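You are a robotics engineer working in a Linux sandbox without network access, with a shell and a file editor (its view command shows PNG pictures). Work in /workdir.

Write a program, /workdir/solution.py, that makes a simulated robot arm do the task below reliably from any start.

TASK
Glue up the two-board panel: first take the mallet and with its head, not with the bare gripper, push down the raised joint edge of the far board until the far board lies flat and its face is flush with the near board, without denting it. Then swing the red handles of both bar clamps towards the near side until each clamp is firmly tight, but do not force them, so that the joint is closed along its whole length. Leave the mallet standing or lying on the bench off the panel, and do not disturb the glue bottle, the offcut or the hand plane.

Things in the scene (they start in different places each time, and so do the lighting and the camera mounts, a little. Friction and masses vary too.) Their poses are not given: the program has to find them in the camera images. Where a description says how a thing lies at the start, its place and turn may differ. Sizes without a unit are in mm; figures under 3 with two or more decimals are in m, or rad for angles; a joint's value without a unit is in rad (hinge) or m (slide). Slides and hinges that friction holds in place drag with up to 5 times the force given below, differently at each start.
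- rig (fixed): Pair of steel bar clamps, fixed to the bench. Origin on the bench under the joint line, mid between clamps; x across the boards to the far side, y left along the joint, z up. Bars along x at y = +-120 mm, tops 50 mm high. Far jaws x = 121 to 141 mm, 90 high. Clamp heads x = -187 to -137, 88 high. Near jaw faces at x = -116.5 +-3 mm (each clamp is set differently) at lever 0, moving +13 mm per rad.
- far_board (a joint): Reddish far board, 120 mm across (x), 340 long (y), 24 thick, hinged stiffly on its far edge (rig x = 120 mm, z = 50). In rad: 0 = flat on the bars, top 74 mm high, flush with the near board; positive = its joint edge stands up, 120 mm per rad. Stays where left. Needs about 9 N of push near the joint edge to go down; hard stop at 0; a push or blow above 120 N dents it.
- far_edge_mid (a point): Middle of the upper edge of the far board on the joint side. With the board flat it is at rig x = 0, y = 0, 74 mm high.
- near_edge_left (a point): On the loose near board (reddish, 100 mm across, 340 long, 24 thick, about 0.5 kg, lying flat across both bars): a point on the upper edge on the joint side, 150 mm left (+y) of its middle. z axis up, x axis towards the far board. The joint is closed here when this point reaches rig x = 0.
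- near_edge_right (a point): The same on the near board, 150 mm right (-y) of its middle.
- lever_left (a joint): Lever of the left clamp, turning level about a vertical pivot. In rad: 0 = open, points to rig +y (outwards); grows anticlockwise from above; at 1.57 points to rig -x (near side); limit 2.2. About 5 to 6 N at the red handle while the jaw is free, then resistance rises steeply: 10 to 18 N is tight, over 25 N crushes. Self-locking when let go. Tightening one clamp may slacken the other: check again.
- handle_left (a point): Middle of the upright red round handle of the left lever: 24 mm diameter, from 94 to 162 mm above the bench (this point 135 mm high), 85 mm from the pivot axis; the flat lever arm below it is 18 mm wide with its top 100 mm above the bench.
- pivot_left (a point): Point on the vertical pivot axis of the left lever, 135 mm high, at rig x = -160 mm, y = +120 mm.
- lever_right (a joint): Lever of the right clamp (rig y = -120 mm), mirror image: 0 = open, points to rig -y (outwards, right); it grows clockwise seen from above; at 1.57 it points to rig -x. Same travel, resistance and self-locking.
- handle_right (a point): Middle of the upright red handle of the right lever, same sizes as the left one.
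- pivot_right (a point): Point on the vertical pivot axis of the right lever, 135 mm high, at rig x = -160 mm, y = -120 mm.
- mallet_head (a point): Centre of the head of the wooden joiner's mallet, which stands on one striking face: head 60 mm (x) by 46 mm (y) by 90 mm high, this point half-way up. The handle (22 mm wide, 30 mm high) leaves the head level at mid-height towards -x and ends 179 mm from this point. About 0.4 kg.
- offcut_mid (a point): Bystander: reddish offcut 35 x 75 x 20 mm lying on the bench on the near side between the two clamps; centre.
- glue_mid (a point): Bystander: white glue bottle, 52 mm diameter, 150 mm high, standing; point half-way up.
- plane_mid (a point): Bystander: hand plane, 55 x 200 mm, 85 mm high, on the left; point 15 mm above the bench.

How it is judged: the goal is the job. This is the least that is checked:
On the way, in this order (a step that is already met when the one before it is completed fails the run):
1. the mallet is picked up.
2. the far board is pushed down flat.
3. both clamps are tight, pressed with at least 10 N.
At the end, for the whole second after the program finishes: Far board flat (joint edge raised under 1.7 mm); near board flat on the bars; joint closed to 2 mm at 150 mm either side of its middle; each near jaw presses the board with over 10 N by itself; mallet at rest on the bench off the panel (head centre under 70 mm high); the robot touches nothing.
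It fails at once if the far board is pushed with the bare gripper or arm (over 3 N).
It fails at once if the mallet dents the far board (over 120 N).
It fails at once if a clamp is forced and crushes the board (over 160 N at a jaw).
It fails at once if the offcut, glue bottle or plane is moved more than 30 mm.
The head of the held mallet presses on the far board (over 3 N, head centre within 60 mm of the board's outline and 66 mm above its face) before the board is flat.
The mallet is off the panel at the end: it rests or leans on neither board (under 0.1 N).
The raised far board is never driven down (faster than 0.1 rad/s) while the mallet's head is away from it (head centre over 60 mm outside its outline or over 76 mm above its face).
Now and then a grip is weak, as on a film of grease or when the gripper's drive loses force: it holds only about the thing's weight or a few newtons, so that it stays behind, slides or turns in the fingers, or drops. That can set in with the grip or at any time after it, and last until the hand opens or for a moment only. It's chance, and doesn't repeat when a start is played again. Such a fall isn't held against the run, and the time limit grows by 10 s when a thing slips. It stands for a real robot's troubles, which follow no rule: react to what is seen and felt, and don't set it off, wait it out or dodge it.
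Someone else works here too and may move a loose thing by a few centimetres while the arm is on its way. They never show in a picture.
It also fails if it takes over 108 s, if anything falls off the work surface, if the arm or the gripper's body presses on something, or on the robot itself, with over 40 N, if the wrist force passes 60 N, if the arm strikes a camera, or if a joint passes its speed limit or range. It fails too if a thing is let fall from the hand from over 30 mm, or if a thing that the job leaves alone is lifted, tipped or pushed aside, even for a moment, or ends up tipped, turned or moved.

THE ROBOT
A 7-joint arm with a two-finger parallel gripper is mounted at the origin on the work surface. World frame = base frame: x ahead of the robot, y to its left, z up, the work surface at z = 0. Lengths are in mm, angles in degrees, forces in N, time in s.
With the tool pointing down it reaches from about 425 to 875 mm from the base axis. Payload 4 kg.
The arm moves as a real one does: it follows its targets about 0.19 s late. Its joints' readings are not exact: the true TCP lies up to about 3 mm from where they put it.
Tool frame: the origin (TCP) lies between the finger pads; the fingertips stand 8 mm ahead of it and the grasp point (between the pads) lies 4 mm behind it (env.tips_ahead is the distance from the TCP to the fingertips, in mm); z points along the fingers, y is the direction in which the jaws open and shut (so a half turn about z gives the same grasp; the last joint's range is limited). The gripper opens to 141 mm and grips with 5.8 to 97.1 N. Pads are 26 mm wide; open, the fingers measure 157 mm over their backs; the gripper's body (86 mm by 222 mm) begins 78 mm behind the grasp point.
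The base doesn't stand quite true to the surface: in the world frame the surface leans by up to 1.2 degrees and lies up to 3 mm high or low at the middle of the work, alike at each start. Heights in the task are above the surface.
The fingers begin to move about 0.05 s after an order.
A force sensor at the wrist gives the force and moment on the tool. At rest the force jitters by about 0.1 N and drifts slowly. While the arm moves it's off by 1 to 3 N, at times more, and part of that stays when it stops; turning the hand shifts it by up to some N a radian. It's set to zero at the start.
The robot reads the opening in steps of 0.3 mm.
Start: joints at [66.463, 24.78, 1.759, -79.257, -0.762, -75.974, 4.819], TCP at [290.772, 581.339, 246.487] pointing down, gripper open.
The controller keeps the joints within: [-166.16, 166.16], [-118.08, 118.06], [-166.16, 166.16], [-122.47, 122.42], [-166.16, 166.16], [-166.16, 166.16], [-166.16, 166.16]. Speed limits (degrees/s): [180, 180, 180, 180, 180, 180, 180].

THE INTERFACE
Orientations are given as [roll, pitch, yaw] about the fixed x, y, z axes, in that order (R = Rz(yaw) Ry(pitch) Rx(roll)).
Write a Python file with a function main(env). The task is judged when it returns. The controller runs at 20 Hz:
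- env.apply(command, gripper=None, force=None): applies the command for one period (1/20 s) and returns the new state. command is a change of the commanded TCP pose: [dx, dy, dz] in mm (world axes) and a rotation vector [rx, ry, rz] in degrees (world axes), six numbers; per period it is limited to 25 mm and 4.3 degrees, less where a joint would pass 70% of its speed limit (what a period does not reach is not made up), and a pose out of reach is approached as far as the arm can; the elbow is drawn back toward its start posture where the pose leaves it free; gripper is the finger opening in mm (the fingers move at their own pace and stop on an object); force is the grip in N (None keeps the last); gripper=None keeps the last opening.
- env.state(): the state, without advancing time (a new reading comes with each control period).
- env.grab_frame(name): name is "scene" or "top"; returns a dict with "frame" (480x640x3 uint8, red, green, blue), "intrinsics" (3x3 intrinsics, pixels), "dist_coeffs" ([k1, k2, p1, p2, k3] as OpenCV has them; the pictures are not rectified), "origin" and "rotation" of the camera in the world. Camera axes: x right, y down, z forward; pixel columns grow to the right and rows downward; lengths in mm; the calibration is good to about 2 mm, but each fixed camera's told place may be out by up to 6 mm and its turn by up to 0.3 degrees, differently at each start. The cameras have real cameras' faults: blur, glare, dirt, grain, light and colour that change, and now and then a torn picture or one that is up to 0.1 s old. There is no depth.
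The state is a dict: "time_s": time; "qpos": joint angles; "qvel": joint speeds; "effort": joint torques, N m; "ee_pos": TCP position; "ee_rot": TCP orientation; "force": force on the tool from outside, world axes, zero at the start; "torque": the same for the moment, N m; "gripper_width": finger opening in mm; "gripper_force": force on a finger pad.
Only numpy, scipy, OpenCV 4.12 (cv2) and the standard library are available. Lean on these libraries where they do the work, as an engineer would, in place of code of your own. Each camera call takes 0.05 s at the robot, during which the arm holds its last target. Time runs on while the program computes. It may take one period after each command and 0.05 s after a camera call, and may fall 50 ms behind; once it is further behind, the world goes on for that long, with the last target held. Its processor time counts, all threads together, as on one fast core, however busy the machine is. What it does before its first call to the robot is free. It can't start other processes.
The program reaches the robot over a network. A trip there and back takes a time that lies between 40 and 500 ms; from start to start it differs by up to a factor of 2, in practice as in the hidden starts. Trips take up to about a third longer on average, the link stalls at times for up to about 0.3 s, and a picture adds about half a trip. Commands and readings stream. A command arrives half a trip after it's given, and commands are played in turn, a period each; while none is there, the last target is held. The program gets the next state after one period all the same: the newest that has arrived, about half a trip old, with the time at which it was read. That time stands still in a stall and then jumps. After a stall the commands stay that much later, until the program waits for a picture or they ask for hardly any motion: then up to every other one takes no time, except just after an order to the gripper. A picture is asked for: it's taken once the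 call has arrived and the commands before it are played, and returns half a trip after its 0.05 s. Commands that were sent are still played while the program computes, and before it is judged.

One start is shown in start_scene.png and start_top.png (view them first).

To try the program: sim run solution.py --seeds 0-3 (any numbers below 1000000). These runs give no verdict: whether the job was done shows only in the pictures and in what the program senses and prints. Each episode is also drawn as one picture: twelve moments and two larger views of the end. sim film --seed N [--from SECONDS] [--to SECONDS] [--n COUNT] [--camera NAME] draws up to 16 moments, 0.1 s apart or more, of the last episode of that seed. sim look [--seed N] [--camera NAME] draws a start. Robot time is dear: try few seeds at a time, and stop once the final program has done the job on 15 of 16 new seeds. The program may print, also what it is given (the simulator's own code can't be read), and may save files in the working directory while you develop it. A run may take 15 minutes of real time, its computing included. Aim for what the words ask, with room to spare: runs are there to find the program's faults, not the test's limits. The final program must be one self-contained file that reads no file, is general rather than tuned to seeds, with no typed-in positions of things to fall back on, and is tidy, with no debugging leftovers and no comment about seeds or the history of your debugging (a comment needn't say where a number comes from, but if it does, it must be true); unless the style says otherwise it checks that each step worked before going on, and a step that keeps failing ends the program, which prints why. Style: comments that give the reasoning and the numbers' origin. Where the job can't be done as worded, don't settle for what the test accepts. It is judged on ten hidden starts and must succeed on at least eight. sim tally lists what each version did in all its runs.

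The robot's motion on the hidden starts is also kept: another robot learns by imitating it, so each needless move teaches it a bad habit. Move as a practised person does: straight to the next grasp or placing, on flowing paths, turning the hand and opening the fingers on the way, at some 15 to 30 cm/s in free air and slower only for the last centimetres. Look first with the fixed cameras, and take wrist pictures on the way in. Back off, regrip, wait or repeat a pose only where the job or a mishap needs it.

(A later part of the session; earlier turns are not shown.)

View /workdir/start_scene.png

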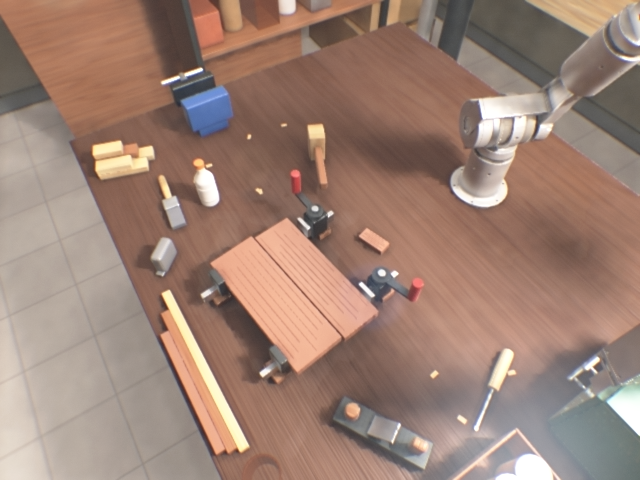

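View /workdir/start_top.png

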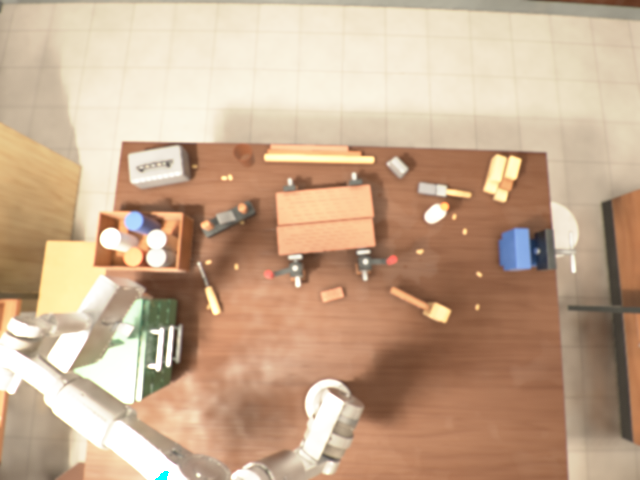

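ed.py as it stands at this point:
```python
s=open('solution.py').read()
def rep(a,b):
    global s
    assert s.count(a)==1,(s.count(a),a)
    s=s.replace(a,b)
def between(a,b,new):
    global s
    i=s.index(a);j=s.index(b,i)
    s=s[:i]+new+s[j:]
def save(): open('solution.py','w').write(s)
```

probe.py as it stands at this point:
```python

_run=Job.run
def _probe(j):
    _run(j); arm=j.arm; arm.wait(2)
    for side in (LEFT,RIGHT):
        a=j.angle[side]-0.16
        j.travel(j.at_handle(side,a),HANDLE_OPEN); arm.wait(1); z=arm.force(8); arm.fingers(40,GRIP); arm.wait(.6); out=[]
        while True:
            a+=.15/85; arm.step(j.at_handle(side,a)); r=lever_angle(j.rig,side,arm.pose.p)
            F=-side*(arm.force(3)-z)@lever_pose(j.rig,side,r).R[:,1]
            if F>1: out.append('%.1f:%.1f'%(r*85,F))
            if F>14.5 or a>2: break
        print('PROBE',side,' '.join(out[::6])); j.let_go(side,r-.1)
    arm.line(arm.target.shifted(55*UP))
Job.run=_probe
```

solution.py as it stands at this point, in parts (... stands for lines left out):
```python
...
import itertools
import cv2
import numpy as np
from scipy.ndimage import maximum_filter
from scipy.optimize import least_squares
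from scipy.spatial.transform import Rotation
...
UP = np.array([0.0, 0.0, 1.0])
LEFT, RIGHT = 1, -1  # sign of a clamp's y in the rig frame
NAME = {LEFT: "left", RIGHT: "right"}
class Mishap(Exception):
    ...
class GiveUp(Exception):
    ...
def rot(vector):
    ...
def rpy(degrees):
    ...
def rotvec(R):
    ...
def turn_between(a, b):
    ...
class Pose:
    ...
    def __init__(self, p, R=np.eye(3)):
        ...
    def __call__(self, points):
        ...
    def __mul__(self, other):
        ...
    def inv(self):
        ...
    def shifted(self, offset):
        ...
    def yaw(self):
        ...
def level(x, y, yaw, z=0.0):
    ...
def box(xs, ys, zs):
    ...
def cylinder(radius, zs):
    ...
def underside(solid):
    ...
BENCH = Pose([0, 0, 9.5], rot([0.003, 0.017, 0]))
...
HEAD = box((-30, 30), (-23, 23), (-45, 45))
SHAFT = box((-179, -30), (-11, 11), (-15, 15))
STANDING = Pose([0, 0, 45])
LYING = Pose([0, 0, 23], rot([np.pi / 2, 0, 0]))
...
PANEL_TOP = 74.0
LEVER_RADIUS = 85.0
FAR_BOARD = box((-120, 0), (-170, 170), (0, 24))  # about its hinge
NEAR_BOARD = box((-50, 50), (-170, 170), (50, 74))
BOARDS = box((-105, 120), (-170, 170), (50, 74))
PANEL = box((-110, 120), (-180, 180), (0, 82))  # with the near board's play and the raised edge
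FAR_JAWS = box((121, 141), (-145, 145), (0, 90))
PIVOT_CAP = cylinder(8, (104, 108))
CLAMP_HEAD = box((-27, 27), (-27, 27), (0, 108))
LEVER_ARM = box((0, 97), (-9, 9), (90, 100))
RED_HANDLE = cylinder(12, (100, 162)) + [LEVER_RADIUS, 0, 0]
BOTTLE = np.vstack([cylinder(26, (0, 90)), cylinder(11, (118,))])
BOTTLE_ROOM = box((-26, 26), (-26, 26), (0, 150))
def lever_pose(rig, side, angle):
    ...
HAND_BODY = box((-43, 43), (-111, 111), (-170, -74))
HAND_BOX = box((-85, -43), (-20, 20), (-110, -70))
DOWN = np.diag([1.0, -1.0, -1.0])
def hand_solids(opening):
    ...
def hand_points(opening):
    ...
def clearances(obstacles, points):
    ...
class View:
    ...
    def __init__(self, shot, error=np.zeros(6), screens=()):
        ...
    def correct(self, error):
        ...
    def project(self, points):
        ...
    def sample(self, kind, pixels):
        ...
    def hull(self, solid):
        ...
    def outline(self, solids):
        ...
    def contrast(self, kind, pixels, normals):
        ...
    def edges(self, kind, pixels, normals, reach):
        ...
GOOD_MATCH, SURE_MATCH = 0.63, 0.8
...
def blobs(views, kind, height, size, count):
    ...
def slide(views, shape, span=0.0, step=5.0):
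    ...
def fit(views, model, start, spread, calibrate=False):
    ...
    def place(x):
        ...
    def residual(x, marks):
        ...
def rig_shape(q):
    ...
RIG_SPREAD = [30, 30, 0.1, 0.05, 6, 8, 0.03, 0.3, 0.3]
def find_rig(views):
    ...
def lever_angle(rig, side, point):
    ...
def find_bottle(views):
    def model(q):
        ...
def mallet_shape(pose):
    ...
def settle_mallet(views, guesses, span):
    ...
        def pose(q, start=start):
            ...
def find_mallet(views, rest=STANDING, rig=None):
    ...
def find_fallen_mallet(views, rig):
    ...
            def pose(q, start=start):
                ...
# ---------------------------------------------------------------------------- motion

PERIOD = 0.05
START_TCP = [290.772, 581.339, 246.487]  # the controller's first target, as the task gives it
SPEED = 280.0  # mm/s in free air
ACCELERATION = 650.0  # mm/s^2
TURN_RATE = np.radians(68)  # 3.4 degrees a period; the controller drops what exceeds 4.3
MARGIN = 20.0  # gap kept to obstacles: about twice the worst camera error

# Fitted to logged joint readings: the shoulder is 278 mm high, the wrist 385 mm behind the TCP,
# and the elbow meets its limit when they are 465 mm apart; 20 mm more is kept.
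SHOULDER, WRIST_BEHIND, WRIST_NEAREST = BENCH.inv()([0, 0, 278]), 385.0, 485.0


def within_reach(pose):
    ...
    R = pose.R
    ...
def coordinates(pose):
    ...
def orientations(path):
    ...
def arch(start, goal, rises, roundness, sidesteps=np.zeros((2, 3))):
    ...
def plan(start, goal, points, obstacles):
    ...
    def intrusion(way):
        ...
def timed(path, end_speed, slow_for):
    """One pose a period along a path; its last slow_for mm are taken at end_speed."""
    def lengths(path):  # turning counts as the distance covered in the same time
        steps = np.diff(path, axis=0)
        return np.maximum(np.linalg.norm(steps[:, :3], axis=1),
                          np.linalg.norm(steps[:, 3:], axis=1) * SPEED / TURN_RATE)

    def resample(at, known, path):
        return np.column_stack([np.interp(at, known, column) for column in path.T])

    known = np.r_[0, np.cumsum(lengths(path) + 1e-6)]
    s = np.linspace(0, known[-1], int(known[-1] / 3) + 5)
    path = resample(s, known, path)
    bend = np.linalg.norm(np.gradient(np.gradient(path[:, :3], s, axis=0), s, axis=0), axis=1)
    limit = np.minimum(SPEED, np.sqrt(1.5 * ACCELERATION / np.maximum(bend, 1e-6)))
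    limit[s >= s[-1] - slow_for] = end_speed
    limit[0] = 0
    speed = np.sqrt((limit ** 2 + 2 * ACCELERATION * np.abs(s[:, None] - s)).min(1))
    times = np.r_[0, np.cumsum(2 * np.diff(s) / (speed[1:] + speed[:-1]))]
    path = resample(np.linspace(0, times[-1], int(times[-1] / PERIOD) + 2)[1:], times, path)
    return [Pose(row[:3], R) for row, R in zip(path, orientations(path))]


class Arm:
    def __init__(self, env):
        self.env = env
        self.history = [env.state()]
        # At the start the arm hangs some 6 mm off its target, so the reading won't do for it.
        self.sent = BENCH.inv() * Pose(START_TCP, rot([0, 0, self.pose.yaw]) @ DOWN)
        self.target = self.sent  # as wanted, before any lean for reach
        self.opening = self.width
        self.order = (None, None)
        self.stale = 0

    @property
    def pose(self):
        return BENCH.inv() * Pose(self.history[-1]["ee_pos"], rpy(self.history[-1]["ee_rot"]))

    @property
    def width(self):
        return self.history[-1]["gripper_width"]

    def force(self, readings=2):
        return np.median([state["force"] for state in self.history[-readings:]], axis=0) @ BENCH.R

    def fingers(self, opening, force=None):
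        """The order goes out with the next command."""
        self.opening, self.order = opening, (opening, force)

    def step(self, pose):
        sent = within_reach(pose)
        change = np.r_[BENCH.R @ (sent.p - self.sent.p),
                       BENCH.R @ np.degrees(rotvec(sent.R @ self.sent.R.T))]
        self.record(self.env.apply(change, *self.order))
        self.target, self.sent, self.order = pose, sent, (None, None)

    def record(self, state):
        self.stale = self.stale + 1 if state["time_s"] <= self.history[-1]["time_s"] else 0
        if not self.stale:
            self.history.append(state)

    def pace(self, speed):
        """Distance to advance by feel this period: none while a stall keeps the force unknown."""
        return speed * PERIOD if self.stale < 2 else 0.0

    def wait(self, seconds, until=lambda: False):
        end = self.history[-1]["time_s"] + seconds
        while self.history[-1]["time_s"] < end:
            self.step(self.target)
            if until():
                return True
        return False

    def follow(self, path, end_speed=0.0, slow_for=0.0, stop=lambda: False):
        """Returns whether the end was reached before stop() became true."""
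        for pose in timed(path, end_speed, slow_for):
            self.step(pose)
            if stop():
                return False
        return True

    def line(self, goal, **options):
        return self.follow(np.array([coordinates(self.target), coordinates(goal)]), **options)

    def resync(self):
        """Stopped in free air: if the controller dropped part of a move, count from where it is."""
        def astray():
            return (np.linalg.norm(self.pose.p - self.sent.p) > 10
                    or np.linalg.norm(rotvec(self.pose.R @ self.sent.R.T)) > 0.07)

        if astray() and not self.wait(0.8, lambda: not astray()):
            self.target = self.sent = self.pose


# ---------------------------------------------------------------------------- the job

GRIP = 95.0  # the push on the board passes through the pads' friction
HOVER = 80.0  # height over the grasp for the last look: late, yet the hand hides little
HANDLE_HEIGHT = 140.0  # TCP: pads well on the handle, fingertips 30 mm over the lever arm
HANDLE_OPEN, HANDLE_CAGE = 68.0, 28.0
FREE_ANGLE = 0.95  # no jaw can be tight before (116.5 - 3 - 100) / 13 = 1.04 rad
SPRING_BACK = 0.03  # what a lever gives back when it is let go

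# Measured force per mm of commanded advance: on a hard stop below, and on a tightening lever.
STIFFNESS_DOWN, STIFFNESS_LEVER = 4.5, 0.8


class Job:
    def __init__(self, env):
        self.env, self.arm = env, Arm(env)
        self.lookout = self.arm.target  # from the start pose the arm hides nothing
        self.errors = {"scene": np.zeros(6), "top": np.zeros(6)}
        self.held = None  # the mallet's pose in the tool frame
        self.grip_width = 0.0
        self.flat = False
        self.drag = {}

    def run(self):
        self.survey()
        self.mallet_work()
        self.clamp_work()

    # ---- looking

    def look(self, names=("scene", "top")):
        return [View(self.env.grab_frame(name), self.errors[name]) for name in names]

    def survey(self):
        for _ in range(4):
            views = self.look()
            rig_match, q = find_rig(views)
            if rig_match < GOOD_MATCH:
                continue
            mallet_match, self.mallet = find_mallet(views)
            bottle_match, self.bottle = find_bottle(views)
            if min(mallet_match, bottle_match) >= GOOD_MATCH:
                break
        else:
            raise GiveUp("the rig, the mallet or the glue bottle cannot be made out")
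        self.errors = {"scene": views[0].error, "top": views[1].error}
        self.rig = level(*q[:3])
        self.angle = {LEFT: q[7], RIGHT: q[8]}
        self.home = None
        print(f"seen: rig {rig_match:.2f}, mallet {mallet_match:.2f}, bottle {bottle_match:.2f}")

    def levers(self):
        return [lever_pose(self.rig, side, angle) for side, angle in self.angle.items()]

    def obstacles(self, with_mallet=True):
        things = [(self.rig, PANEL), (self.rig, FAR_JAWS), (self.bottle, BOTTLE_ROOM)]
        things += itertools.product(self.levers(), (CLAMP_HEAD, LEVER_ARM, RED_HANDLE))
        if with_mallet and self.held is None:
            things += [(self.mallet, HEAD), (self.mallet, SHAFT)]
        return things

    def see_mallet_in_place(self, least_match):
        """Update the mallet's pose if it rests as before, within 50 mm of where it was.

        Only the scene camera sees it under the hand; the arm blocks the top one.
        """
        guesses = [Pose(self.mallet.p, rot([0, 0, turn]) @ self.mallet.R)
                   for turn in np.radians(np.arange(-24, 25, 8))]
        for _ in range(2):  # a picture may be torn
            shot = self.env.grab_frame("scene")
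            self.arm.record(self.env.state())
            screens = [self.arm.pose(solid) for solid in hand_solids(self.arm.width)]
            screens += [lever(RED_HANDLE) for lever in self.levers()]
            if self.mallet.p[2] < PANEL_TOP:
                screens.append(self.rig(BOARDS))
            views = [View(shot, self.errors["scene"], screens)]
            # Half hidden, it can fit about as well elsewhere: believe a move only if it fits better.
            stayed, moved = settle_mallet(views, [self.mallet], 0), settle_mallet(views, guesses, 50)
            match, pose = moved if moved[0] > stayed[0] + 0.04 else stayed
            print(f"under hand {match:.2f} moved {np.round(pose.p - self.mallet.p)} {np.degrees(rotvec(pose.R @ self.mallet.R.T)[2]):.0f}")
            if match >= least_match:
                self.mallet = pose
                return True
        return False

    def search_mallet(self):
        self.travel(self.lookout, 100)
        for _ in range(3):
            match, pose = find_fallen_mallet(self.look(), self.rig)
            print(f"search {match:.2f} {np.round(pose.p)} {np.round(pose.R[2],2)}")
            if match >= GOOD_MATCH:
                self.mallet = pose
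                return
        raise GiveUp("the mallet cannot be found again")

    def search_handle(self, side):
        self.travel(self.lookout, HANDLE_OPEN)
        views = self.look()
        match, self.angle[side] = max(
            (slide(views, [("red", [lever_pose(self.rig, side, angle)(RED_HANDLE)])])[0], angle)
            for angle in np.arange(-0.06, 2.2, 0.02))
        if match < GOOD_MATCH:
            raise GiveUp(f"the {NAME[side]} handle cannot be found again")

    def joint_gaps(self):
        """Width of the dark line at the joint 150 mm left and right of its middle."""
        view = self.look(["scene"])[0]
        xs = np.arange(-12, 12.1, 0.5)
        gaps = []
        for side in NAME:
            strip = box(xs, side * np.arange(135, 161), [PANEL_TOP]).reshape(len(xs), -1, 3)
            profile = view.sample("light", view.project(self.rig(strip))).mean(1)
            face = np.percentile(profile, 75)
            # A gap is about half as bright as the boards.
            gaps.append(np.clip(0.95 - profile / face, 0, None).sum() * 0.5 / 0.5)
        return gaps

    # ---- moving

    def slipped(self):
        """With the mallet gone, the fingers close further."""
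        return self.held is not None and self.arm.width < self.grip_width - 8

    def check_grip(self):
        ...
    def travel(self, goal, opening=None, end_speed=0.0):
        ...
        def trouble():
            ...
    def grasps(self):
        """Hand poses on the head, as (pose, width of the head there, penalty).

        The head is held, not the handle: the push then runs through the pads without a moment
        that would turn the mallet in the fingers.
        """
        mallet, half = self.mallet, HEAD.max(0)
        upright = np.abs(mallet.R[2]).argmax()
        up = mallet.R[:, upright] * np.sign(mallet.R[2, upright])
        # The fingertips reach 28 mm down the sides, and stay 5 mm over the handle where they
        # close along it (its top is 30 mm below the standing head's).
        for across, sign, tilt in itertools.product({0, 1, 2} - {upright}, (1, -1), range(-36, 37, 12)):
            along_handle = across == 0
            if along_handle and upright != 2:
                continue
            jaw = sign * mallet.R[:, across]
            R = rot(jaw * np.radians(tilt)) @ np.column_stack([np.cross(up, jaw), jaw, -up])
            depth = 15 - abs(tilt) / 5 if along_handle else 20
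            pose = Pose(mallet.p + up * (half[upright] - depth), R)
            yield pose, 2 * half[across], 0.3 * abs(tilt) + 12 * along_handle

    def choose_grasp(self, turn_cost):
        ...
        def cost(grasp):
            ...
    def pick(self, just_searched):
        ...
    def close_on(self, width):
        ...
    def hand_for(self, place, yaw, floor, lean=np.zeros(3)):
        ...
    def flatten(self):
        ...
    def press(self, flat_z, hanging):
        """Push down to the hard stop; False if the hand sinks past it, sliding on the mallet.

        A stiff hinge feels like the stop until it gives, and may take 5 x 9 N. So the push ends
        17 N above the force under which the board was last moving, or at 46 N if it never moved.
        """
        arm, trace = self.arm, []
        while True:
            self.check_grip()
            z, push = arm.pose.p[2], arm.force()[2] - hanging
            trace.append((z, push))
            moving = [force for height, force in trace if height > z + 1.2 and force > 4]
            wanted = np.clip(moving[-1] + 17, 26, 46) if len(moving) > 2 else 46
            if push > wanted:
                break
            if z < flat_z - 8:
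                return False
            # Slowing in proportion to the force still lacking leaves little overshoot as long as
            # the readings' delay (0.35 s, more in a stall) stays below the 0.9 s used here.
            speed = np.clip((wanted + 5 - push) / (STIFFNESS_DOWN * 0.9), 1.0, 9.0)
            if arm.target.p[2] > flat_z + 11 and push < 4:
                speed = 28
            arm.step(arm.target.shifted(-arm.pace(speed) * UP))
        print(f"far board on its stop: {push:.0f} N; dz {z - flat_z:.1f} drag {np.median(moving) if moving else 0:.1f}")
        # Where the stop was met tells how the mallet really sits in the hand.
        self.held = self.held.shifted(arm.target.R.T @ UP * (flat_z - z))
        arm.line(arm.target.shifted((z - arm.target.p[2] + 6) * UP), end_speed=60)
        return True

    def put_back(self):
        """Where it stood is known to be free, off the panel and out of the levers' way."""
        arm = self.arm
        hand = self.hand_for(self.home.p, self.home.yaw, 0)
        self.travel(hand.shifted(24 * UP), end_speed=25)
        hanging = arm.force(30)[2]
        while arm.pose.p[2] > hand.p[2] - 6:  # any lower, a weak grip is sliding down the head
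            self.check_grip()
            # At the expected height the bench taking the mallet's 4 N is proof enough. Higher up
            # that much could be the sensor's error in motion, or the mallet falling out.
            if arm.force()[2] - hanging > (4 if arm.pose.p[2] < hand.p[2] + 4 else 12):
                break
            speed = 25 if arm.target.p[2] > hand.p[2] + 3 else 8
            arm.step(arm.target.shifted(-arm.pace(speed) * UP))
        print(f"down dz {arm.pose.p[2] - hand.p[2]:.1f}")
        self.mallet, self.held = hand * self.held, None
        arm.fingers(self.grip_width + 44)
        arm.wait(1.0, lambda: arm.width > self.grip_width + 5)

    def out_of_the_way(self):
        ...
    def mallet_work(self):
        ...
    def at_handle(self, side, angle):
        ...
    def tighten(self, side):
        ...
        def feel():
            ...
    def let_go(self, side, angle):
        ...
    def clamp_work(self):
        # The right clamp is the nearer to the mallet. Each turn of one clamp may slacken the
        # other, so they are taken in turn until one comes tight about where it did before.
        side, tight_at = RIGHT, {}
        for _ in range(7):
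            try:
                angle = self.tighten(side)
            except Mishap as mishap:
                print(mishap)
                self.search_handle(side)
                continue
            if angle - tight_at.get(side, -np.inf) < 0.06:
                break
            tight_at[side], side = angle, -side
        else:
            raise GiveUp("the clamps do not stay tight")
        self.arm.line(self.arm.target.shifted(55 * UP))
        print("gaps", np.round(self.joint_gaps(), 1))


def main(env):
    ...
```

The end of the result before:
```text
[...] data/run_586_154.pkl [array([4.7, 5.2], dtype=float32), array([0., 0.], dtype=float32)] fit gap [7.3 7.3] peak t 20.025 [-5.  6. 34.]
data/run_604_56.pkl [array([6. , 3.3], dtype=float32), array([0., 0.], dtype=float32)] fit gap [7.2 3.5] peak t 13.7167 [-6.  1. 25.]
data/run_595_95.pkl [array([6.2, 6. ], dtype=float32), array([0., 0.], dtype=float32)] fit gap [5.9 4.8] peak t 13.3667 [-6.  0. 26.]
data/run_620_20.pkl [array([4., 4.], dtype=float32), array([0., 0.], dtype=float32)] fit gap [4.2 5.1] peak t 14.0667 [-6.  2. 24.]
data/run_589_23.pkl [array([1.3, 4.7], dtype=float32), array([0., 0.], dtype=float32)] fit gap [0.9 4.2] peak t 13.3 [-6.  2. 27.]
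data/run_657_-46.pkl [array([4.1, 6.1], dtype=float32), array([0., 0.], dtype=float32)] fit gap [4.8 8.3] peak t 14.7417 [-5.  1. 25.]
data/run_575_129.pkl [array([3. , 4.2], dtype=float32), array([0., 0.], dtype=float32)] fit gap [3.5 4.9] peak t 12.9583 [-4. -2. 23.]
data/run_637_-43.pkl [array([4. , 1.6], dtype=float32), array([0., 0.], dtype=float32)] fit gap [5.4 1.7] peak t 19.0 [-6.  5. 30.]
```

```bash
cd /workdir; sed -i 's/a=j.angle\[side\]-0.16/a=j.angle[side]+0.04/; s/ arm.fingers(40,GRIP); arm.wait(.6);//; s/j.let_go(side,r-.1)/j.let_go(side,r-.03)/; s/a+=.15\/85/a+=.2\/85/; s/(r\*85,F)/(r*85-22,F)/; s/print(.PROBE.,side,/print("PROBE",side,"left at %.1f"%(j.angle[side]*85),/; s/out\[::6\]/out[::3]/' probe.py; . mk.sh; mk "[]"; cat probe.py >> dev.py; sim run dev.py --seeds 43-44 | grep -E "seed|clamp|PROBE"
```

```text
seed 43: ran (67.03 s, 0.38 s of it while the program computed)
    24.9 right clamp: 13.1 N at 1.27 rad (free swing 7.0 N)
    31.7 left clamp: 12.6 N at 1.35 rad (free swing 6.5 N)
    36.1 right clamp: 13.9 N at 1.28 rad (free swing 7.0 N)
    51.1 PROBE 1 left at 109.8 109.7:1.4 109.8:3.5 109.9:5.4 110.0:6.3 110.0:7.0 110.1:8.2 110.3:9.0 110.7:9.4 111.2:9.6 111.6:9.9 112.0:9.9 112.4:10.3 112.8:10.7 113.3:10.7 113.6:11.2 114.1:11.2 114.5:12.0 114.9:12.1 115.4:12.4 115.8:12.6 116.2:12.8 116.6:13.4 117.0:13.7 117.5:13.8 117.9:14.4
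    63.8 PROBE -1 left at 103.8 102.1:1.5 102.2:3.4 102.2:5.6 102.3:6.4 102.3:6.6 102.3:6.5 102.4:7.9 102.7:9.2 103.1:9.5 103.6:10.0 104.0:10.2 104.5:10.4 105.0:11.1 105.5:11.2 105.9:11.5 106.4:11.8 106.8:12.0 106.8:10.3 106.9:10.6 106.9:11.3 107.1:12.1 107.6:12.2 108.1:12.9 108.6:13.3 109.1:14.1 109.6:14.2 110.0:14.6
seed 44: ran (63.91 s, 0.46 s of it while the program computed)
    23.7 right clamp: 12.5 N at 1.54 rad (free swing 6.3 N)
    30.6 left clamp: 14.1 N at 1.50 rad (free swing 7.8 N)
    35.0 right clamp: 12.6 N at 1.58 rad (free swing 6.3 N)
    48.5 PROBE 1 left at 123.2 120.8:1.4 121.0:3.5 121.0:5.6 121.1:7.5 121.3:8.7 121.6:9.0 122.0:9.5 122.3:9.8 122.7:10.2 123.1:10.6 123.5:10.5 123.8:10.9 124.2:11.3 124.6:12.0 125.0:12.1 125.4:12.6 125.8:12.7 126.2:13.1 126.5:13.3 127.0:14.1 127.2:14.3
    60.8 PROBE -1 left at 129.2 127.1:1.1 127.1:1.0 127.2:2.8 127.2:3.8 127.3:7.1 127.2:7.4 127.2:7.2 127.2:6.9 127.3:8.9 127.6:9.3 128.0:9.7 128.4:10.5 128.9:10.5 129.3:10.7 129.8:11.2 130.2:11.3 130.6:11.7 131.0:12.1 131.4:12.7 131.9:13.0 132.3:13.0 132.7:13.4 133.2:13.8 133.6:13.9 134.0:14.3
seed 43 drawn, picture: /workdir/pics/film_82_43.png
seed 44 drawn, picture: /workdir/pics/film_82_44.png
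```

```bash
cd /workdir; python3 - <<'E'
import ed,re
from ed import *
ed.s=re.sub(r'.*print\(f"(under hand|search \{|down dz|seen:).*\n','',ed.s)
rep('''f"far board on its stop: {push:.0f} N; dz {z - flat_z:.1f} drag {np.median(moving) if moving else 0:.1f}"''','''f"far board on its stop, pressed with {push:.0f} N"''')
rep('''        print("gaps", np.round(self.joint_gaps(), 1))
''','''        gap = min(max(self.joint_gaps()) for _ in range(1))
''')
rep('''        gap = min(max(self.joint_gaps()) for _ in range(1))
''','''        if self.joint_gap() > 2 and self.joint_gap() > 2:  # twice, as a picture may be torn
            raise GiveUp("the clamps are tight, but the joint is still open")
''')
rep("def joint_gaps(self)","def joint_gap(self)")
rep('"""Width of the dark line at the joint 150 mm left and right of its middle."""','"""Width of the joint\'s dark line, the wider of 150 mm left and right of its middle."""')
between("            # A gap is about half","\n    # ---- moving",'''            # A gap is about half as bright as the boards; their grain stays within 5%.
            darkness = np.clip(0.95 - profile / face, 0, None) / 0.5
            gaps.append(darkness.sum() * (xs[1] - xs[0]))
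        return max(gaps)
''')
rep('''    def search_mallet(self):
        self.travel(self.lookout, 100)
''','''    def search_mallet(self):
        # It may be right between the fingers: rise over the height it has on the panel first.
        lacking = PANEL_TOP + 90 + 8 + MARGIN - self.arm.target.p[2]
        if lacking > 0:
            self.arm.line(self.arm.target.shifted(lacking * UP), end_speed=60)
        self.travel(self.lookout, 100)
''')
rep("about twice the worst camera error","well over the few mm by which the cameras are out")
rep('''        # The fingertips reach 28 mm down the sides, and stay 5 mm over the handle where they
        # close along it (its top is 30 mm below the standing head's).
''','''        # The fingertips reach 28 mm down the sides. Where the jaws close along the handle they
        # reach only 23 mm, less if tilted, as its top is 30 mm below the standing head's.
        # A tilt about the jaws' axis swings the hand's body aside from something tall.
''')
rep("hand.p[2] + 3 else 8","hand.p[2] + 3 else 7")
save()
E
cat solution.py | sed -n '275,900p'; awk 'length>105{print FILENAME": "FNR}' solution.py; python3 -m pyflakes solution.py
```

```text
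    """Best outline match (1 = perfect) of a shape slid level by up to span, and that shift."""
    steps = np.arange(-span, span + 0.1, step)
    shifts = box(steps, steps, [0])
    scores = []
    for view, (kind, solids) in itertools.product(views, shape):
        weights, normals = view.outline(solids)
        points = weights @ np.vstack(solids)
        moves = view.project(points.mean(0) + shifts) - view.project(points.mean(0))
        scores.append(view.contrast(kind, view.project(points) + moves[:, None], normals).mean(1))
    scores = np.mean(scores, 0)
    return scores.max(), shifts[scores.argmax()]


def fit(views, model, start, spread, calibrate=False):
    """Refine the parameters of the shape model(parameters); returns (match, parameters).

    spread is how far each parameter may plausibly be from start. With calibrate, the cameras'
    pose errors are solved too (spread: half the task's bounds), so that both views agree.
    """
    n = len(start)
    sigma = np.r_[spread, np.tile([3, 3, 3, 0.15, 0.15, 0.15], len(views) * calibrate)]
    prior = np.r_[start, np.zeros(len(sigma) - n)]
    x = prior.copy()

    def place(x):
        for view, error in zip(views, x[n:].reshape(-1, 6)):
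            view.correct(error)
        return model(x[:n])

    def residual(x, marks):
        corners = [np.vstack(solids) for _, solids in place(x)]
        misses = [trust * ((view.project(weights @ corners[k]) - seen) * normals).sum(1)
                  for view, k, weights, normals, seen, trust in marks]
        return np.concatenate(misses + [(x - prior) / sigma])

    for reach in (5, 3, 2, 2):  # px
        marks = []
        for view, (k, (kind, solids)) in itertools.product(views, enumerate(place(x))):
            weights, normals = view.outline(solids)
            pixels = view.project(weights @ np.vstack(solids))
            offset, trust = view.edges(kind, pixels, normals, reach)
            trust /= np.hypot(1, offset / (0.4 * reach))
            marks.append((view, k, weights, normals, pixels + offset[:, None] * normals, trust))
        # The steps are small, so one linearisation serves each robust solve.
        r = residual(x, marks)
        J = np.array([(residual(x + d, marks) - r) / 1e-3 for d in np.diag(sigma * 1e-3)]).T
        x = x + sigma * least_squares(lambda d: r + J @ d, np.zeros(len(x)), lambda d: J,
                                      loss="soft_l1", f_scale=0.7, max_nfev=6).x
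    return slide(views, place(x))[0], x[:n]


def rig_shape(q):
    """q: rig x, y, yaw; far board angle; near board x, y, yaw; left and right lever angles."""
    rig = level(*q[:3])
    far, near = rig * Pose([120, 0, 50], rot([0, q[3], 0])), rig * level(*q[4:7])
    levers = [lever_pose(rig, LEFT, q[7]), lever_pose(rig, RIGHT, q[8])]
    return [("light", [far(FAR_BOARD), near(NEAR_BOARD)]),
            ("light", [lever(PIVOT_CAP) for lever in levers]),
            ("red", [lever(RED_HANDLE) for lever in levers])]


RIG_SPREAD = [30, 30, 0.1, 0.05, 6, 8, 0.03, 0.3, 0.3]


def find_rig(views):
    """Every pair of red spots as far apart as the open handles (410 mm) proposes a rig."""
    best, start = -1.0, None
    for left, right in itertools.permutations(blobs(views, "red", 135, 28, 10), 2):
        across = left - right
        if across[1] < 250 or not 375 < np.linalg.norm(across) < 435:
            continue
        for skew in np.radians(np.arange(-6, 7, 2)):  # the levers need not be equally open
            yaw = np.arctan2(-across[0], across[1]) + skew
            centre = (left + right) / 2 + rot([0, 0, yaw]) @ [172, 0, 0]
            q = np.array([centre[0], centre[1], yaw, 0.06, -56, 0, 0, 0, 0])
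            score, shift = slide(views, rig_shape(q)[:2], 20, 4)
            if score > best:
                q[:2] += shift[:2]
                rig = level(*q[:3])
                q[7:] = lever_angle(rig, LEFT, left), lever_angle(rig, RIGHT, right)
                best, start = score, q
    return (0.0, None) if start is None else fit(views, rig_shape, start, RIG_SPREAD, True)


def lever_angle(rig, side, point):
    x, y, _ = lever_pose(rig, side, 0).inv()(point)
    return side * np.arctan2(y, x)


def find_bottle(views):
    def model(q):
        return [("white", [BOTTLE + [q[0], q[1], 0]])]

    trials = []
    for spot in blobs(views, "white", 55, 60, 4):
        score, shift = slide(views, model(spot), 15)
        trials.append((score, tuple(spot + shift)))
    score, q = fit(views, model, max(trials)[1][:2], [20, 20])
    return score, level(*q, 0)


def mallet_shape(pose):
    return [("pale wood", [pose(HEAD), pose(SHAFT)])]


def settle_mallet(views, guesses, span):
    """Slide and turn the guessed poses on their support; returns the best (match, pose)."""
    trials = []
    for guess in guesses:
        score, shift = slide(views, mallet_shape(guess), span)
        trials.append((score, guess.shifted(shift)))
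    results = []
    for _, start in sorted(trials, key=lambda t: -t[0])[:3]:
        def pose(q, start=start):
            return Pose(start.p + [q[0], q[1], 0], rot([0, 0, q[2]]) @ start.R)
        score, q = fit(views, lambda q: mallet_shape(pose(q)), np.zeros(3), [20, 20, 0.2])
        results.append((score, pose(q)))
    return max(results, key=lambda r: r[0])


def find_mallet(views, rest=STANDING, rig=None):
    """The mallet resting in this way on the bench or, if the rig is given, on the panel."""
    floor = 0.0 if rig is None else PANEL_TOP
    spots = blobs(views, "pale wood", floor + 1.2 * rest.p[2], 70, 60)
    if rig is not None:
        spots = spots[np.argsort(clearances([(rig, PANEL)], spots[:, None] * [1, 1, 0])[0] > 10,
                                 kind="stable")]
    guesses = [level(spot[0], spot[1], yaw, floor) * rest
               for spot in spots[:8] for yaw in np.radians(np.arange(0, 360, 12))]
    return settle_mallet(views, guesses, 15)


def find_fallen_mallet(views, rig):
    """After a fall it may stand or lie, on the bench or on the panel, or lean on something."""
    found = [find_mallet(views, rest, support) for rest in (STANDING, LYING) for support in (None, rig)]
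    best = max(found, key=lambda f: f[0])
    if best[0] < SURE_MATCH:
        for (_, start), pitch in itertools.product(found, (-0.3, 0, 0.3)):
            def pose(q, start=start):
                return Pose(start.p + q[:3], rot(q[3:]) @ start.R)
            q = np.r_[0, 0, 0, pitch * np.cross(UP, start.R[:, 0])]
            for _ in range(2):
                match, q = fit(views, lambda q: mallet_shape(pose(q)), q, [15, 15, 15, 0.3, 0.3, 0.3])
            # Three more free parameters always fit a little better.
            best = max(best, (match - 0.05, pose(q)), key=lambda f: f[0])
    return best


# ---------------------------------------------------------------------------- motion

PERIOD = 0.05
START_TCP = [290.772, 581.339, 246.487]  # the controller's first target, as the task gives it
SPEED = 280.0  # mm/s in free air
ACCELERATION = 650.0  # mm/s^2
TURN_RATE = np.radians(68)  # 3.4 degrees a period; the controller drops what exceeds 4.3
MARGIN = 20.0  # gap kept to obstacles: well over the few mm by which the cameras are out

# Fitted to logged joint readings: the shoulder is 278 mm high, the wrist 385 mm behind the TCP,
# and the elbow meets its limit when they are 465 mm apart; 20 mm more is kept.
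SHOULDER, WRIST_BEHIND, WRIST_NEAREST = BENCH.inv()([0, 0, 278]), 385.0, 485.0


def within_reach(pose):
    """Lean the hand, wrist outwards, just as far as a place close to the base needs."""
    axis = np.cross(UP, pose.p) / np.hypot(*pose.p[:2])
    R = pose.R
    for _ in range(6):
        wrist = pose.p - WRIST_BEHIND * R[:, 2] - SHOULDER
        lack = WRIST_NEAREST - np.linalg.norm(wrist)
        if lack < 0.05:
            break
        R = rot(axis * lack / WRIST_BEHIND * 1.2) @ R
    return Pose(pose.p, R)


def coordinates(pose):
    """(x, y, z, tilt about x, tilt about y, yaw).

    Paths are interpolated in these, so the hand never turns round through the last joint's limit.
    """
    tilt = turn_between(-UP, pose.R[:, 2])
    return np.r_[pose.p, tilt[:2], Pose(pose.p, rot(-tilt) @ pose.R).yaw]


def orientations(path):
    tilts = Rotation.from_rotvec(np.c_[path[:, 3:5], np.zeros(len(path))])
    return (tilts * Rotation.from_euler("z", path[:, 5:])).as_matrix() @ DOWN


def arch(start, goal, rises, roundness, sidesteps=np.zeros((2, 3))):
    """Up, across and down with rounded corners, as rows of coordinates."""
    ends = np.array([start, goal])
    corners = ends.copy()
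    corners[:, :3] += np.outer(rises, UP) + sidesteps
    leg = corners[1] - corners[0]
    cut = min(0.5, 150 * roundness / max(np.linalg.norm(leg[:3]), 1e-6))
    t = np.linspace(0, 1, 12)[:, None]
    halves = []
    for end, corner, towards in zip(ends, corners, (leg, -leg)):
        entry, leave = corner + (end - corner) * roundness, corner + towards * cut
        halves.append(np.vstack([np.linspace(end, entry, 4, endpoint=False),
                                 (1 - t) ** 2 * entry + 2 * t * (1 - t) * corner + t ** 2 * leave,
                                 np.linspace(leave, corner + towards / 2, 9)[1:]]))
    path = np.vstack([halves[0], halves[1][::-1]])
    # Bow outwards where a straight line would pass inside the arm's upright reach.
    radii = np.hypot(path[:, 0], path[:, 1])
    bulge = max(0.0, min(radii[0], radii[-1], 425) - radii.min())
    share = np.clip((path - corners[0])[:, :2] @ leg[:2] / max(leg[:2] @ leg[:2], 1e-6), 0, 1)
    path[:, :2] *= (1 + bulge * 4 * share * (1 - share) / radii)[:, None]
    return path


def plan(start, goal, points, obstacles):
    """The lowest, roundest arch that keeps the tool-frame points clear of the obstacles."""
    in_free_air = [clearances(obstacles, end(points)).min() > MARGIN for end in (start, goal)]
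    start, goal = coordinates(start), coordinates(goal)

    def intrusion(way):
        path = arch(start, goal, *way)
        path = np.vstack([path[:-1:2], path[-1]])
        swept = points @ orientations(path).transpose(0, 2, 1) + path[:, None, :3]
        gaps = clearances(obstacles, swept)
        # An end may itself be closer than the margin. Going straight up or down is safe there,
        # but the gap must grow with any sideways travel.
        wanted = [gaps[:, [i]] + 0.3 * np.linalg.norm(path[:, :2] - path[i, :2], axis=1) - 3
                  for i in (0, -1)]
        return np.maximum(np.minimum(MARGIN, np.minimum(*wanted)) - gaps, 0).max(0).sum()

    # An end is left or entered from above, unless it is the higher one and in free air.
    options = [[0, 30, 60, 85, 115, 150, 190][0 if free and a[2] > b[2] + 30 else 1:]
               for a, b, free in zip((start, goal), (goal, start), in_free_air)]
    ways = sorted(itertools.product(itertools.product(*options), (1.0, 0.5)),
                  key=lambda way: sum(way[0]) + max(start[2] + way[0][0], goal[2] + way[0][1]) - 60 * way[1])
    tried = []
    for way in ways:
        tried.append((intrusion(way), way))
        if tried[-1][0] == 0:
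            return arch(start, goal, *way)
    # Hemmed in at one end: rise or sink there on a slant.
    rises, roundness = min(tried, key=lambda t: t[0])[1]
    for end, heading in itertools.product((0, 1), np.radians(np.arange(0, 360, 45))):
        sidesteps = np.zeros((2, 3))
        sidesteps[end] = rot([0, 0, heading]) @ [0.25 * rises[end], 0, 0]
        tried.append((intrusion((rises, roundness, sidesteps)), (rises, roundness, sidesteps)))
    return arch(start, goal, *min(tried, key=lambda t: t[0])[1])


def timed(path, end_speed, slow_for):
    """One pose a period along a path; its last slow_for mm are taken at end_speed."""
    def lengths(path):  # turning counts as the distance covered in the same time
        steps = np.diff(path, axis=0)
        return np.maximum(np.linalg.norm(steps[:, :3], axis=1),
                          np.linalg.norm(steps[:, 3:], axis=1) * SPEED / TURN_RATE)

    def resample(at, known, path):
        return np.column_stack([np.interp(at, known, column) for column in path.T])

    known = np.r_[0, np.cumsum(lengths(path) + 1e-6)]
    s = np.linspace(0, known[-1], int(known[-1] / 3) + 5)
    path = resample(s, known, path)
    bend = np.linalg.norm(np.gradient(np.gradient(path[:, :3], s, axis=0), s, axis=0), axis=1)
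    limit = np.minimum(SPEED, np.sqrt(1.5 * ACCELERATION / np.maximum(bend, 1e-6)))
    limit[s >= s[-1] - slow_for] = end_speed
    limit[0] = 0
    speed = np.sqrt((limit ** 2 + 2 * ACCELERATION * np.abs(s[:, None] - s)).min(1))
    times = np.r_[0, np.cumsum(2 * np.diff(s) / (speed[1:] + speed[:-1]))]
    path = resample(np.linspace(0, times[-1], int(times[-1] / PERIOD) + 2)[1:], times, path)
    return [Pose(row[:3], R) for row, R in zip(path, orientations(path))]


class Arm:
    def __init__(self, env):
        self.env = env
        self.history = [env.state()]
        # At the start the arm hangs some 6 mm off its target, so the reading won't do for it.
        self.sent = BENCH.inv() * Pose(START_TCP, rot([0, 0, self.pose.yaw]) @ DOWN)
        self.target = self.sent  # as wanted, before any lean for reach
        self.opening = self.width
        self.order = (None, None)
        self.stale = 0

    @property
    def pose(self):
        return BENCH.inv() * Pose(self.history[-1]["ee_pos"], rpy(self.history[-1]["ee_rot"]))

    @property
    def width(self):
        return self.history[-1]["gripper_width"]

    def force(self, readings=2):
        return np.median([state["force"] for state in self.history[-readings:]], axis=0) @ BENCH.R

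    def fingers(self, opening, force=None):
        """The order goes out with the next command."""
        self.opening, self.order = opening, (opening, force)

    def step(self, pose):
        sent = within_reach(pose)
        change = np.r_[BENCH.R @ (sent.p - self.sent.p),
                       BENCH.R @ np.degrees(rotvec(sent.R @ self.sent.R.T))]
        self.record(self.env.apply(change, *self.order))
        self.target, self.sent, self.order = pose, sent, (None, None)

    def record(self, state):
        self.stale = self.stale + 1 if state["time_s"] <= self.history[-1]["time_s"] else 0
        if not self.stale:
            self.history.append(state)

    def pace(self, speed):
        """Distance to advance by feel this period: none while a stall keeps the force unknown."""
        return speed * PERIOD if self.stale < 2 else 0.0

    def wait(self, seconds, until=lambda: False):
        end = self.history[-1]["time_s"] + seconds
        while self.history[-1]["time_s"] < end:
            self.step(self.target)
            if until():
                return True
        return False

    def follow(self, path, end_speed=0.0, slow_for=0.0, stop=lambda: False):
        """Returns whether the end was reached before stop() became true."""
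        for pose in timed(path, end_speed, slow_for):
            self.step(pose)
            if stop():
                return False
        return True

    def line(self, goal, **options):
        return self.follow(np.array([coordinates(self.target), coordinates(goal)]), **options)

    def resync(self):
        """Stopped in free air: if the controller dropped part of a move, count from where it is."""
        def astray():
            return (np.linalg.norm(self.pose.p - self.sent.p) > 10
                    or np.linalg.norm(rotvec(self.pose.R @ self.sent.R.T)) > 0.07)

        if astray() and not self.wait(0.8, lambda: not astray()):
            self.target = self.sent = self.pose


# ---------------------------------------------------------------------------- the job

GRIP = 95.0  # the push on the board passes through the pads' friction
HOVER = 80.0  # height over the grasp for the last look: late, yet the hand hides little
HANDLE_HEIGHT = 140.0  # TCP: pads well on the handle, fingertips 30 mm over the lever arm
HANDLE_OPEN, HANDLE_CAGE = 68.0, 28.0
FREE_ANGLE = 0.95  # no jaw can be tight before (116.5 - 3 - 100) / 13 = 1.04 rad
SPRING_BACK = 0.03  # what a lever gives back when it is let go

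# Measured force per mm of commanded advance: on a hard stop below, and on a tightening lever.
STIFFNESS_DOWN, STIFFNESS_LEVER = 4.5, 0.8


class Job:
    def __init__(self, env):
        self.env, self.arm = env, Arm(env)
        self.lookout = self.arm.target  # from the start pose the arm hides nothing
        self.errors = {"scene": np.zeros(6), "top": np.zeros(6)}
        self.held = None  # the mallet's pose in the tool frame
        self.grip_width = 0.0
        self.flat = False
        self.drag = {}

    def run(self):
        self.survey()
        self.mallet_work()
        self.clamp_work()

    # ---- looking

    def look(self, names=("scene", "top")):
        return [View(self.env.grab_frame(name), self.errors[name]) for name in names]

    def survey(self):
        for _ in range(4):
            views = self.look()
            rig_match, q = find_rig(views)
            if rig_match < GOOD_MATCH:
                continue
            mallet_match, self.mallet = find_mallet(views)
            bottle_match, self.bottle = find_bottle(views)
            if min(mallet_match, bottle_match) >= GOOD_MATCH:
                break
        else:
            raise GiveUp("the rig, the mallet or the glue bottle cannot be made out")
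        self.errors = {"scene": views[0].error, "top": views[1].error}
        self.rig = level(*q[:3])
        self.angle = {LEFT: q[7], RIGHT: q[8]}
        self.home = None

    def levers(self):
        return [lever_pose(self.rig, side, angle) for side, angle in self.angle.items()]

    def obstacles(self, with_mallet=True):
        things = [(self.rig, PANEL), (self.rig, FAR_JAWS), (self.bottle, BOTTLE_ROOM)]
        things += itertools.product(self.levers(), (CLAMP_HEAD, LEVER_ARM, RED_HANDLE))
        if with_mallet and self.held is None:
            things += [(self.mallet, HEAD), (self.mallet, SHAFT)]
        return things

    def see_mallet_in_place(self, least_match):
        """Update the mallet's pose if it rests as before, within 50 mm of where it was.

        Only the scene camera sees it under the hand; the arm blocks the top one.
        """
        guesses = [Pose(self.mallet.p, rot([0, 0, turn]) @ self.mallet.R)
                   for turn in np.radians(np.arange(-24, 25, 8))]
        for _ in range(2):  # a picture may be torn
            shot = self.env.grab_frame("scene")
            self.arm.record(self.env.state())
            screens = [self.arm.pose(solid) for solid in hand_solids(self.arm.width)]
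            screens += [lever(RED_HANDLE) for lever in self.levers()]
            if self.mallet.p[2] < PANEL_TOP:
                screens.append(self.rig(BOARDS))
            views = [View(shot, self.errors["scene"], screens)]
            # Half hidden, it can fit about as well elsewhere: believe a move only if it fits better.
            stayed, moved = settle_mallet(views, [self.mallet], 0), settle_mallet(views, guesses, 50)
            match, pose = moved if moved[0] > stayed[0] + 0.04 else stayed
            if match >= least_match:
                self.mallet = pose
                return True
        return False

    def search_mallet(self):
        # It may be right between the fingers: rise over the height it has on the panel first.
        lacking = PANEL_TOP + 90 + 8 + MARGIN - self.arm.target.p[2]
        if lacking > 0:
            self.arm.line(self.arm.target.shifted(lacking * UP), end_speed=60)
        self.travel(self.lookout, 100)
        for _ in range(3):
            match, pose = find_fallen_mallet(self.look(), self.rig)
            if match >= GOOD_MATCH:
                self.mallet = pose
                return
        raise GiveUp("the mallet cannot be found again")

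    def search_handle(self, side):
        self.travel(self.lookout, HANDLE_OPEN)
        views = self.look()
        match, self.angle[side] = max(
            (slide(views, [("red", [lever_pose(self.rig, side, angle)(RED_HANDLE)])])[0], angle)
            for angle in np.arange(-0.06, 2.2, 0.02))
        if match < GOOD_MATCH:
            raise GiveUp(f"the {NAME[side]} handle cannot be found again")

    def joint_gap(self):
        """Width of the joint's dark line, the wider of 150 mm left and right of its middle."""
        view = self.look(["scene"])[0]
        xs = np.arange(-12, 12.1, 0.5)
        gaps = []
        for side in NAME:
            strip = box(xs, side * np.arange(135, 161), [PANEL_TOP]).reshape(len(xs), -1, 3)
            profile = view.sample("light", view.project(self.rig(strip))).mean(1)
            face = np.percentile(profile, 75)
            # A gap is about half as bright as the boards; their grain stays within 5%.
            darkness = np.clip(0.95 - profile / face, 0, None) / 0.5
            gaps.append(darkness.sum() * (xs[1] - xs[0]))
        return max(gaps)

    # ---- moving

    def slipped(self):
        """With the mallet gone, the fingers close further."""
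        return self.held is not None and self.arm.width < self.grip_width - 8

    def check_grip(self):
        if self.slipped():
            self.held = None
            raise Mishap("the mallet slipped out of the fingers")

    def travel(self, goal, opening=None, end_speed=0.0):
        """Move through free air; the fingers take their new opening once clear of the start."""
        arm, start = self.arm, self.arm.target.p
        if self.held is None:
            points = np.unique(np.vstack([hand_points(arm.opening), hand_points(opening)]), axis=0)
        else:
            load = self.held(np.vstack([underside(HEAD), HEAD, underside(SHAFT), SHAFT]))
            points = np.vstack([hand_points(self.grip_width), load])

        def trouble():
            nonlocal limit
            if opening not in (None, arm.opening) and np.linalg.norm(arm.target.p - start) > 45:
                arm.fingers(opening)
            # 30 N is far above noise and load. After a push the late readings still show that
            # push, so the limit only comes down to it as they fall.
            force = np.linalg.norm(arm.force())
            limit = min(limit, max(30, force + 12))
            return self.slipped() or force > limit

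        for _ in range(3):
            limit = np.inf
            path = plan(arm.target, goal, points, self.obstacles())
            if arm.follow(path, end_speed, stop=trouble):
                return
            self.check_grip()
            print("met something on the way")
            arm.line(arm.pose.shifted(30 * UP))
            arm.wait(0.4)
        raise GiveUp("the way is blocked")

    # ---- the mallet

    def grasps(self):
        """Hand poses on the head, as (pose, width of the head there, penalty).

        The head is held, not the handle: the push then runs through the pads without a moment
        that would turn the mallet in the fingers.
        """
        mallet, half = self.mallet, HEAD.max(0)
        upright = np.abs(mallet.R[2]).argmax()
        up = mallet.R[:, upright] * np.sign(mallet.R[2, upright])
        # The fingertips reach 28 mm down the sides. Where the jaws close along the handle they
        # reach only 23 mm, less if tilted, as its top is 30 mm below the standing head's.
        # A tilt about the jaws' axis swings the hand's body aside from something tall.
        for across, sign, tilt in itertools.product({0, 1, 2} - {upright}, (1, -1), range(-36, 37, 12)):
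            along_handle = across == 0
            if along_handle and upright != 2:
                continue
            jaw = sign * mallet.R[:, across]
            R = rot(jaw * np.radians(tilt)) @ np.column_stack([np.cross(up, jaw), jaw, -up])
            depth = 15 - abs(tilt) / 5 if along_handle else 20
            pose = Pose(mallet.p + up * (half[upright] - depth), R)
            yield pose, 2 * half[across], 0.3 * abs(tilt) + 12 * along_handle

    def choose_grasp(self, turn_cost):
        """The grasp with room for the hand's body, within reach, and needing little turning.

        turn_cost weighs the turn from the hand's present heading, in mm of clearance per rad.
        """
        now = coordinates(self.arm.target)
        first_handle = self.at_handle(RIGHT, self.angle[RIGHT]).yaw
        obstacles = self.obstacles(with_mallet=False)

        def cost(grasp):
            pose, width, penalty = grasp
            leaning, yaw = within_reach(pose), coordinates(pose)[5]
            gaps = clearances(obstacles, leaning(hand_points(width + 50)))
            # The last joint stands at bearing - yaw: here, over the board, and at the put-down.
            home = self.home or self.mallet
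            yaw_home = (yaw + home.yaw - self.mallet.yaw + np.pi) % (2 * np.pi) - np.pi
            twist = max(abs(np.arctan2(place.p[1], place.p[0]) - heading)
                        for place, heading in ((pose, yaw), (self.rig, yaw), (home, yaw_home)))
            later_turns = abs(yaw_home - yaw) + abs(first_handle - yaw_home)
            lean = np.linalg.norm(rotvec(leaning.R @ pose.R.T))
            return (penalty + 3 * np.maximum(MARGIN - gaps, 0).sum() + 60 * lean
                    + turn_cost * abs(yaw - now[5]) + 3 * later_turns
                    + 1000 * max(0, twist - np.radians(140)))

        return min(self.grasps(), key=cost)[:2]

    def pick(self, just_searched):
        arm = self.arm
        grasp, width = self.choose_grasp(3)  # turning on the way costs little
        self.travel(grasp.shifted(HOVER * UP), min(width + 54, 140))
        # Someone may have moved the mallet while the arm was on its way.
        if not self.see_mallet_in_place(GOOD_MATCH) and not just_searched:
            raise Mishap("the mallet is not where it was")
        arm.resync()
        grasp, width = self.choose_grasp(15)
        arm.fingers(min(width + 54, 140))
        # Centre over the head while still above it, then sink slowly enough to feel a knock.
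        rest = arm.force(4)
        path = arch(coordinates(arm.target), coordinates(grasp), (0, HOVER), 0.5)
        if not arm.follow(path, 32, 32, lambda: arm.force()[2] - rest[2] > 8):
            arm.line(grasp.shifted(HOVER * UP))
            raise Mishap("a finger came down on something")
        self.close_on(width)
        # The pads square the head up to themselves; a lean about their axis stays.
        jaw, pointing = grasp.R[:, 1], arm.sent.R[:, 2]
        pointing = pointing - (pointing @ jaw) * jaw
        pointing /= np.linalg.norm(pointing)
        hand = Pose(grasp.p, np.column_stack([np.cross(jaw, pointing), jaw, pointing]))
        self.held = hand.inv() * self.mallet
        if self.home is None:
            self.home = self.mallet

    def close_on(self, width):
        arm = self.arm
        arm.fingers(0, GRIP)
        arm.wait(1.5, lambda: arm.history[-1]["gripper_force"] > 0.7 * GRIP and abs(arm.width - width) < 5)
        if abs(arm.width - width) > 5:
            self.held = None
            arm.fingers(min(width + 54, 140))
            arm.wait(0.4)
            raise Mishap("the fingers did not close on the mallet's head")
        self.grip_width = arm.width

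    def hand_for(self, place, yaw, floor, lean=np.zeros(3)):
        """Hand pose that rests the held mallet's lowest face on a floor of this height."""
        R = self.arm.target.R @ self.held.R
        upright = np.abs(R[2]).argmax()
        R = rot(turn_between(R[:, upright] * np.sign(R[2, upright]), UP)) @ R
        if yaw is not None:
            R = rot([0, 0, yaw - Pose(place, R).yaw]) @ R
        R = rot(lean) @ R
        height = floor - (HEAD @ R.T)[:, 2].min()
        return Pose([place[0], place[1], height], R) * self.held.inv()

    def flatten(self):
        arm = self.arm
        # The head goes 8 mm inside the joint edge, tipped 2 degrees towards it so that it bears
        # there, with the most leverage. Any heading clears the clamps, so it isn't turned.
        lean = -np.radians(2) * self.rig.R[:, 1]
        hand = self.hand_for(self.rig.p, None, PANEL_TOP, lean)
        overhang = -(self.rig.inv() * hand * self.held)(HEAD)[:, 0].min()
        hand = hand.shifted(self.rig.R[:, 0] * (overhang + 8))
        self.travel(hand.shifted(36 * UP), end_speed=28)
        hanging = arm.force(30)[2]
        for _ in range(3):
            if self.press(hand.p[2], hanging):
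                self.flat = True
                return
            print("the mallet slid in the fingers: gripping it anew")
            # It stands on the board meanwhile, which may still be some 7 mm up.
            arm.fingers(self.grip_width + 24)
            arm.wait(0.2)
            arm.line(hand.shifted(6 * UP))
            self.close_on(self.grip_width)
        raise GiveUp("the far board does not go down")

    def press(self, flat_z, hanging):
        """Push down to the hard stop; False if the hand sinks past it, sliding on the mallet.

        A stiff hinge feels like the stop until it gives, and may take 5 x 9 N. So the push ends
        17 N above the force under which the board was last moving, or at 46 N if it never moved.
solution.py: 253
solution.py: 507
solution.py: 855
```

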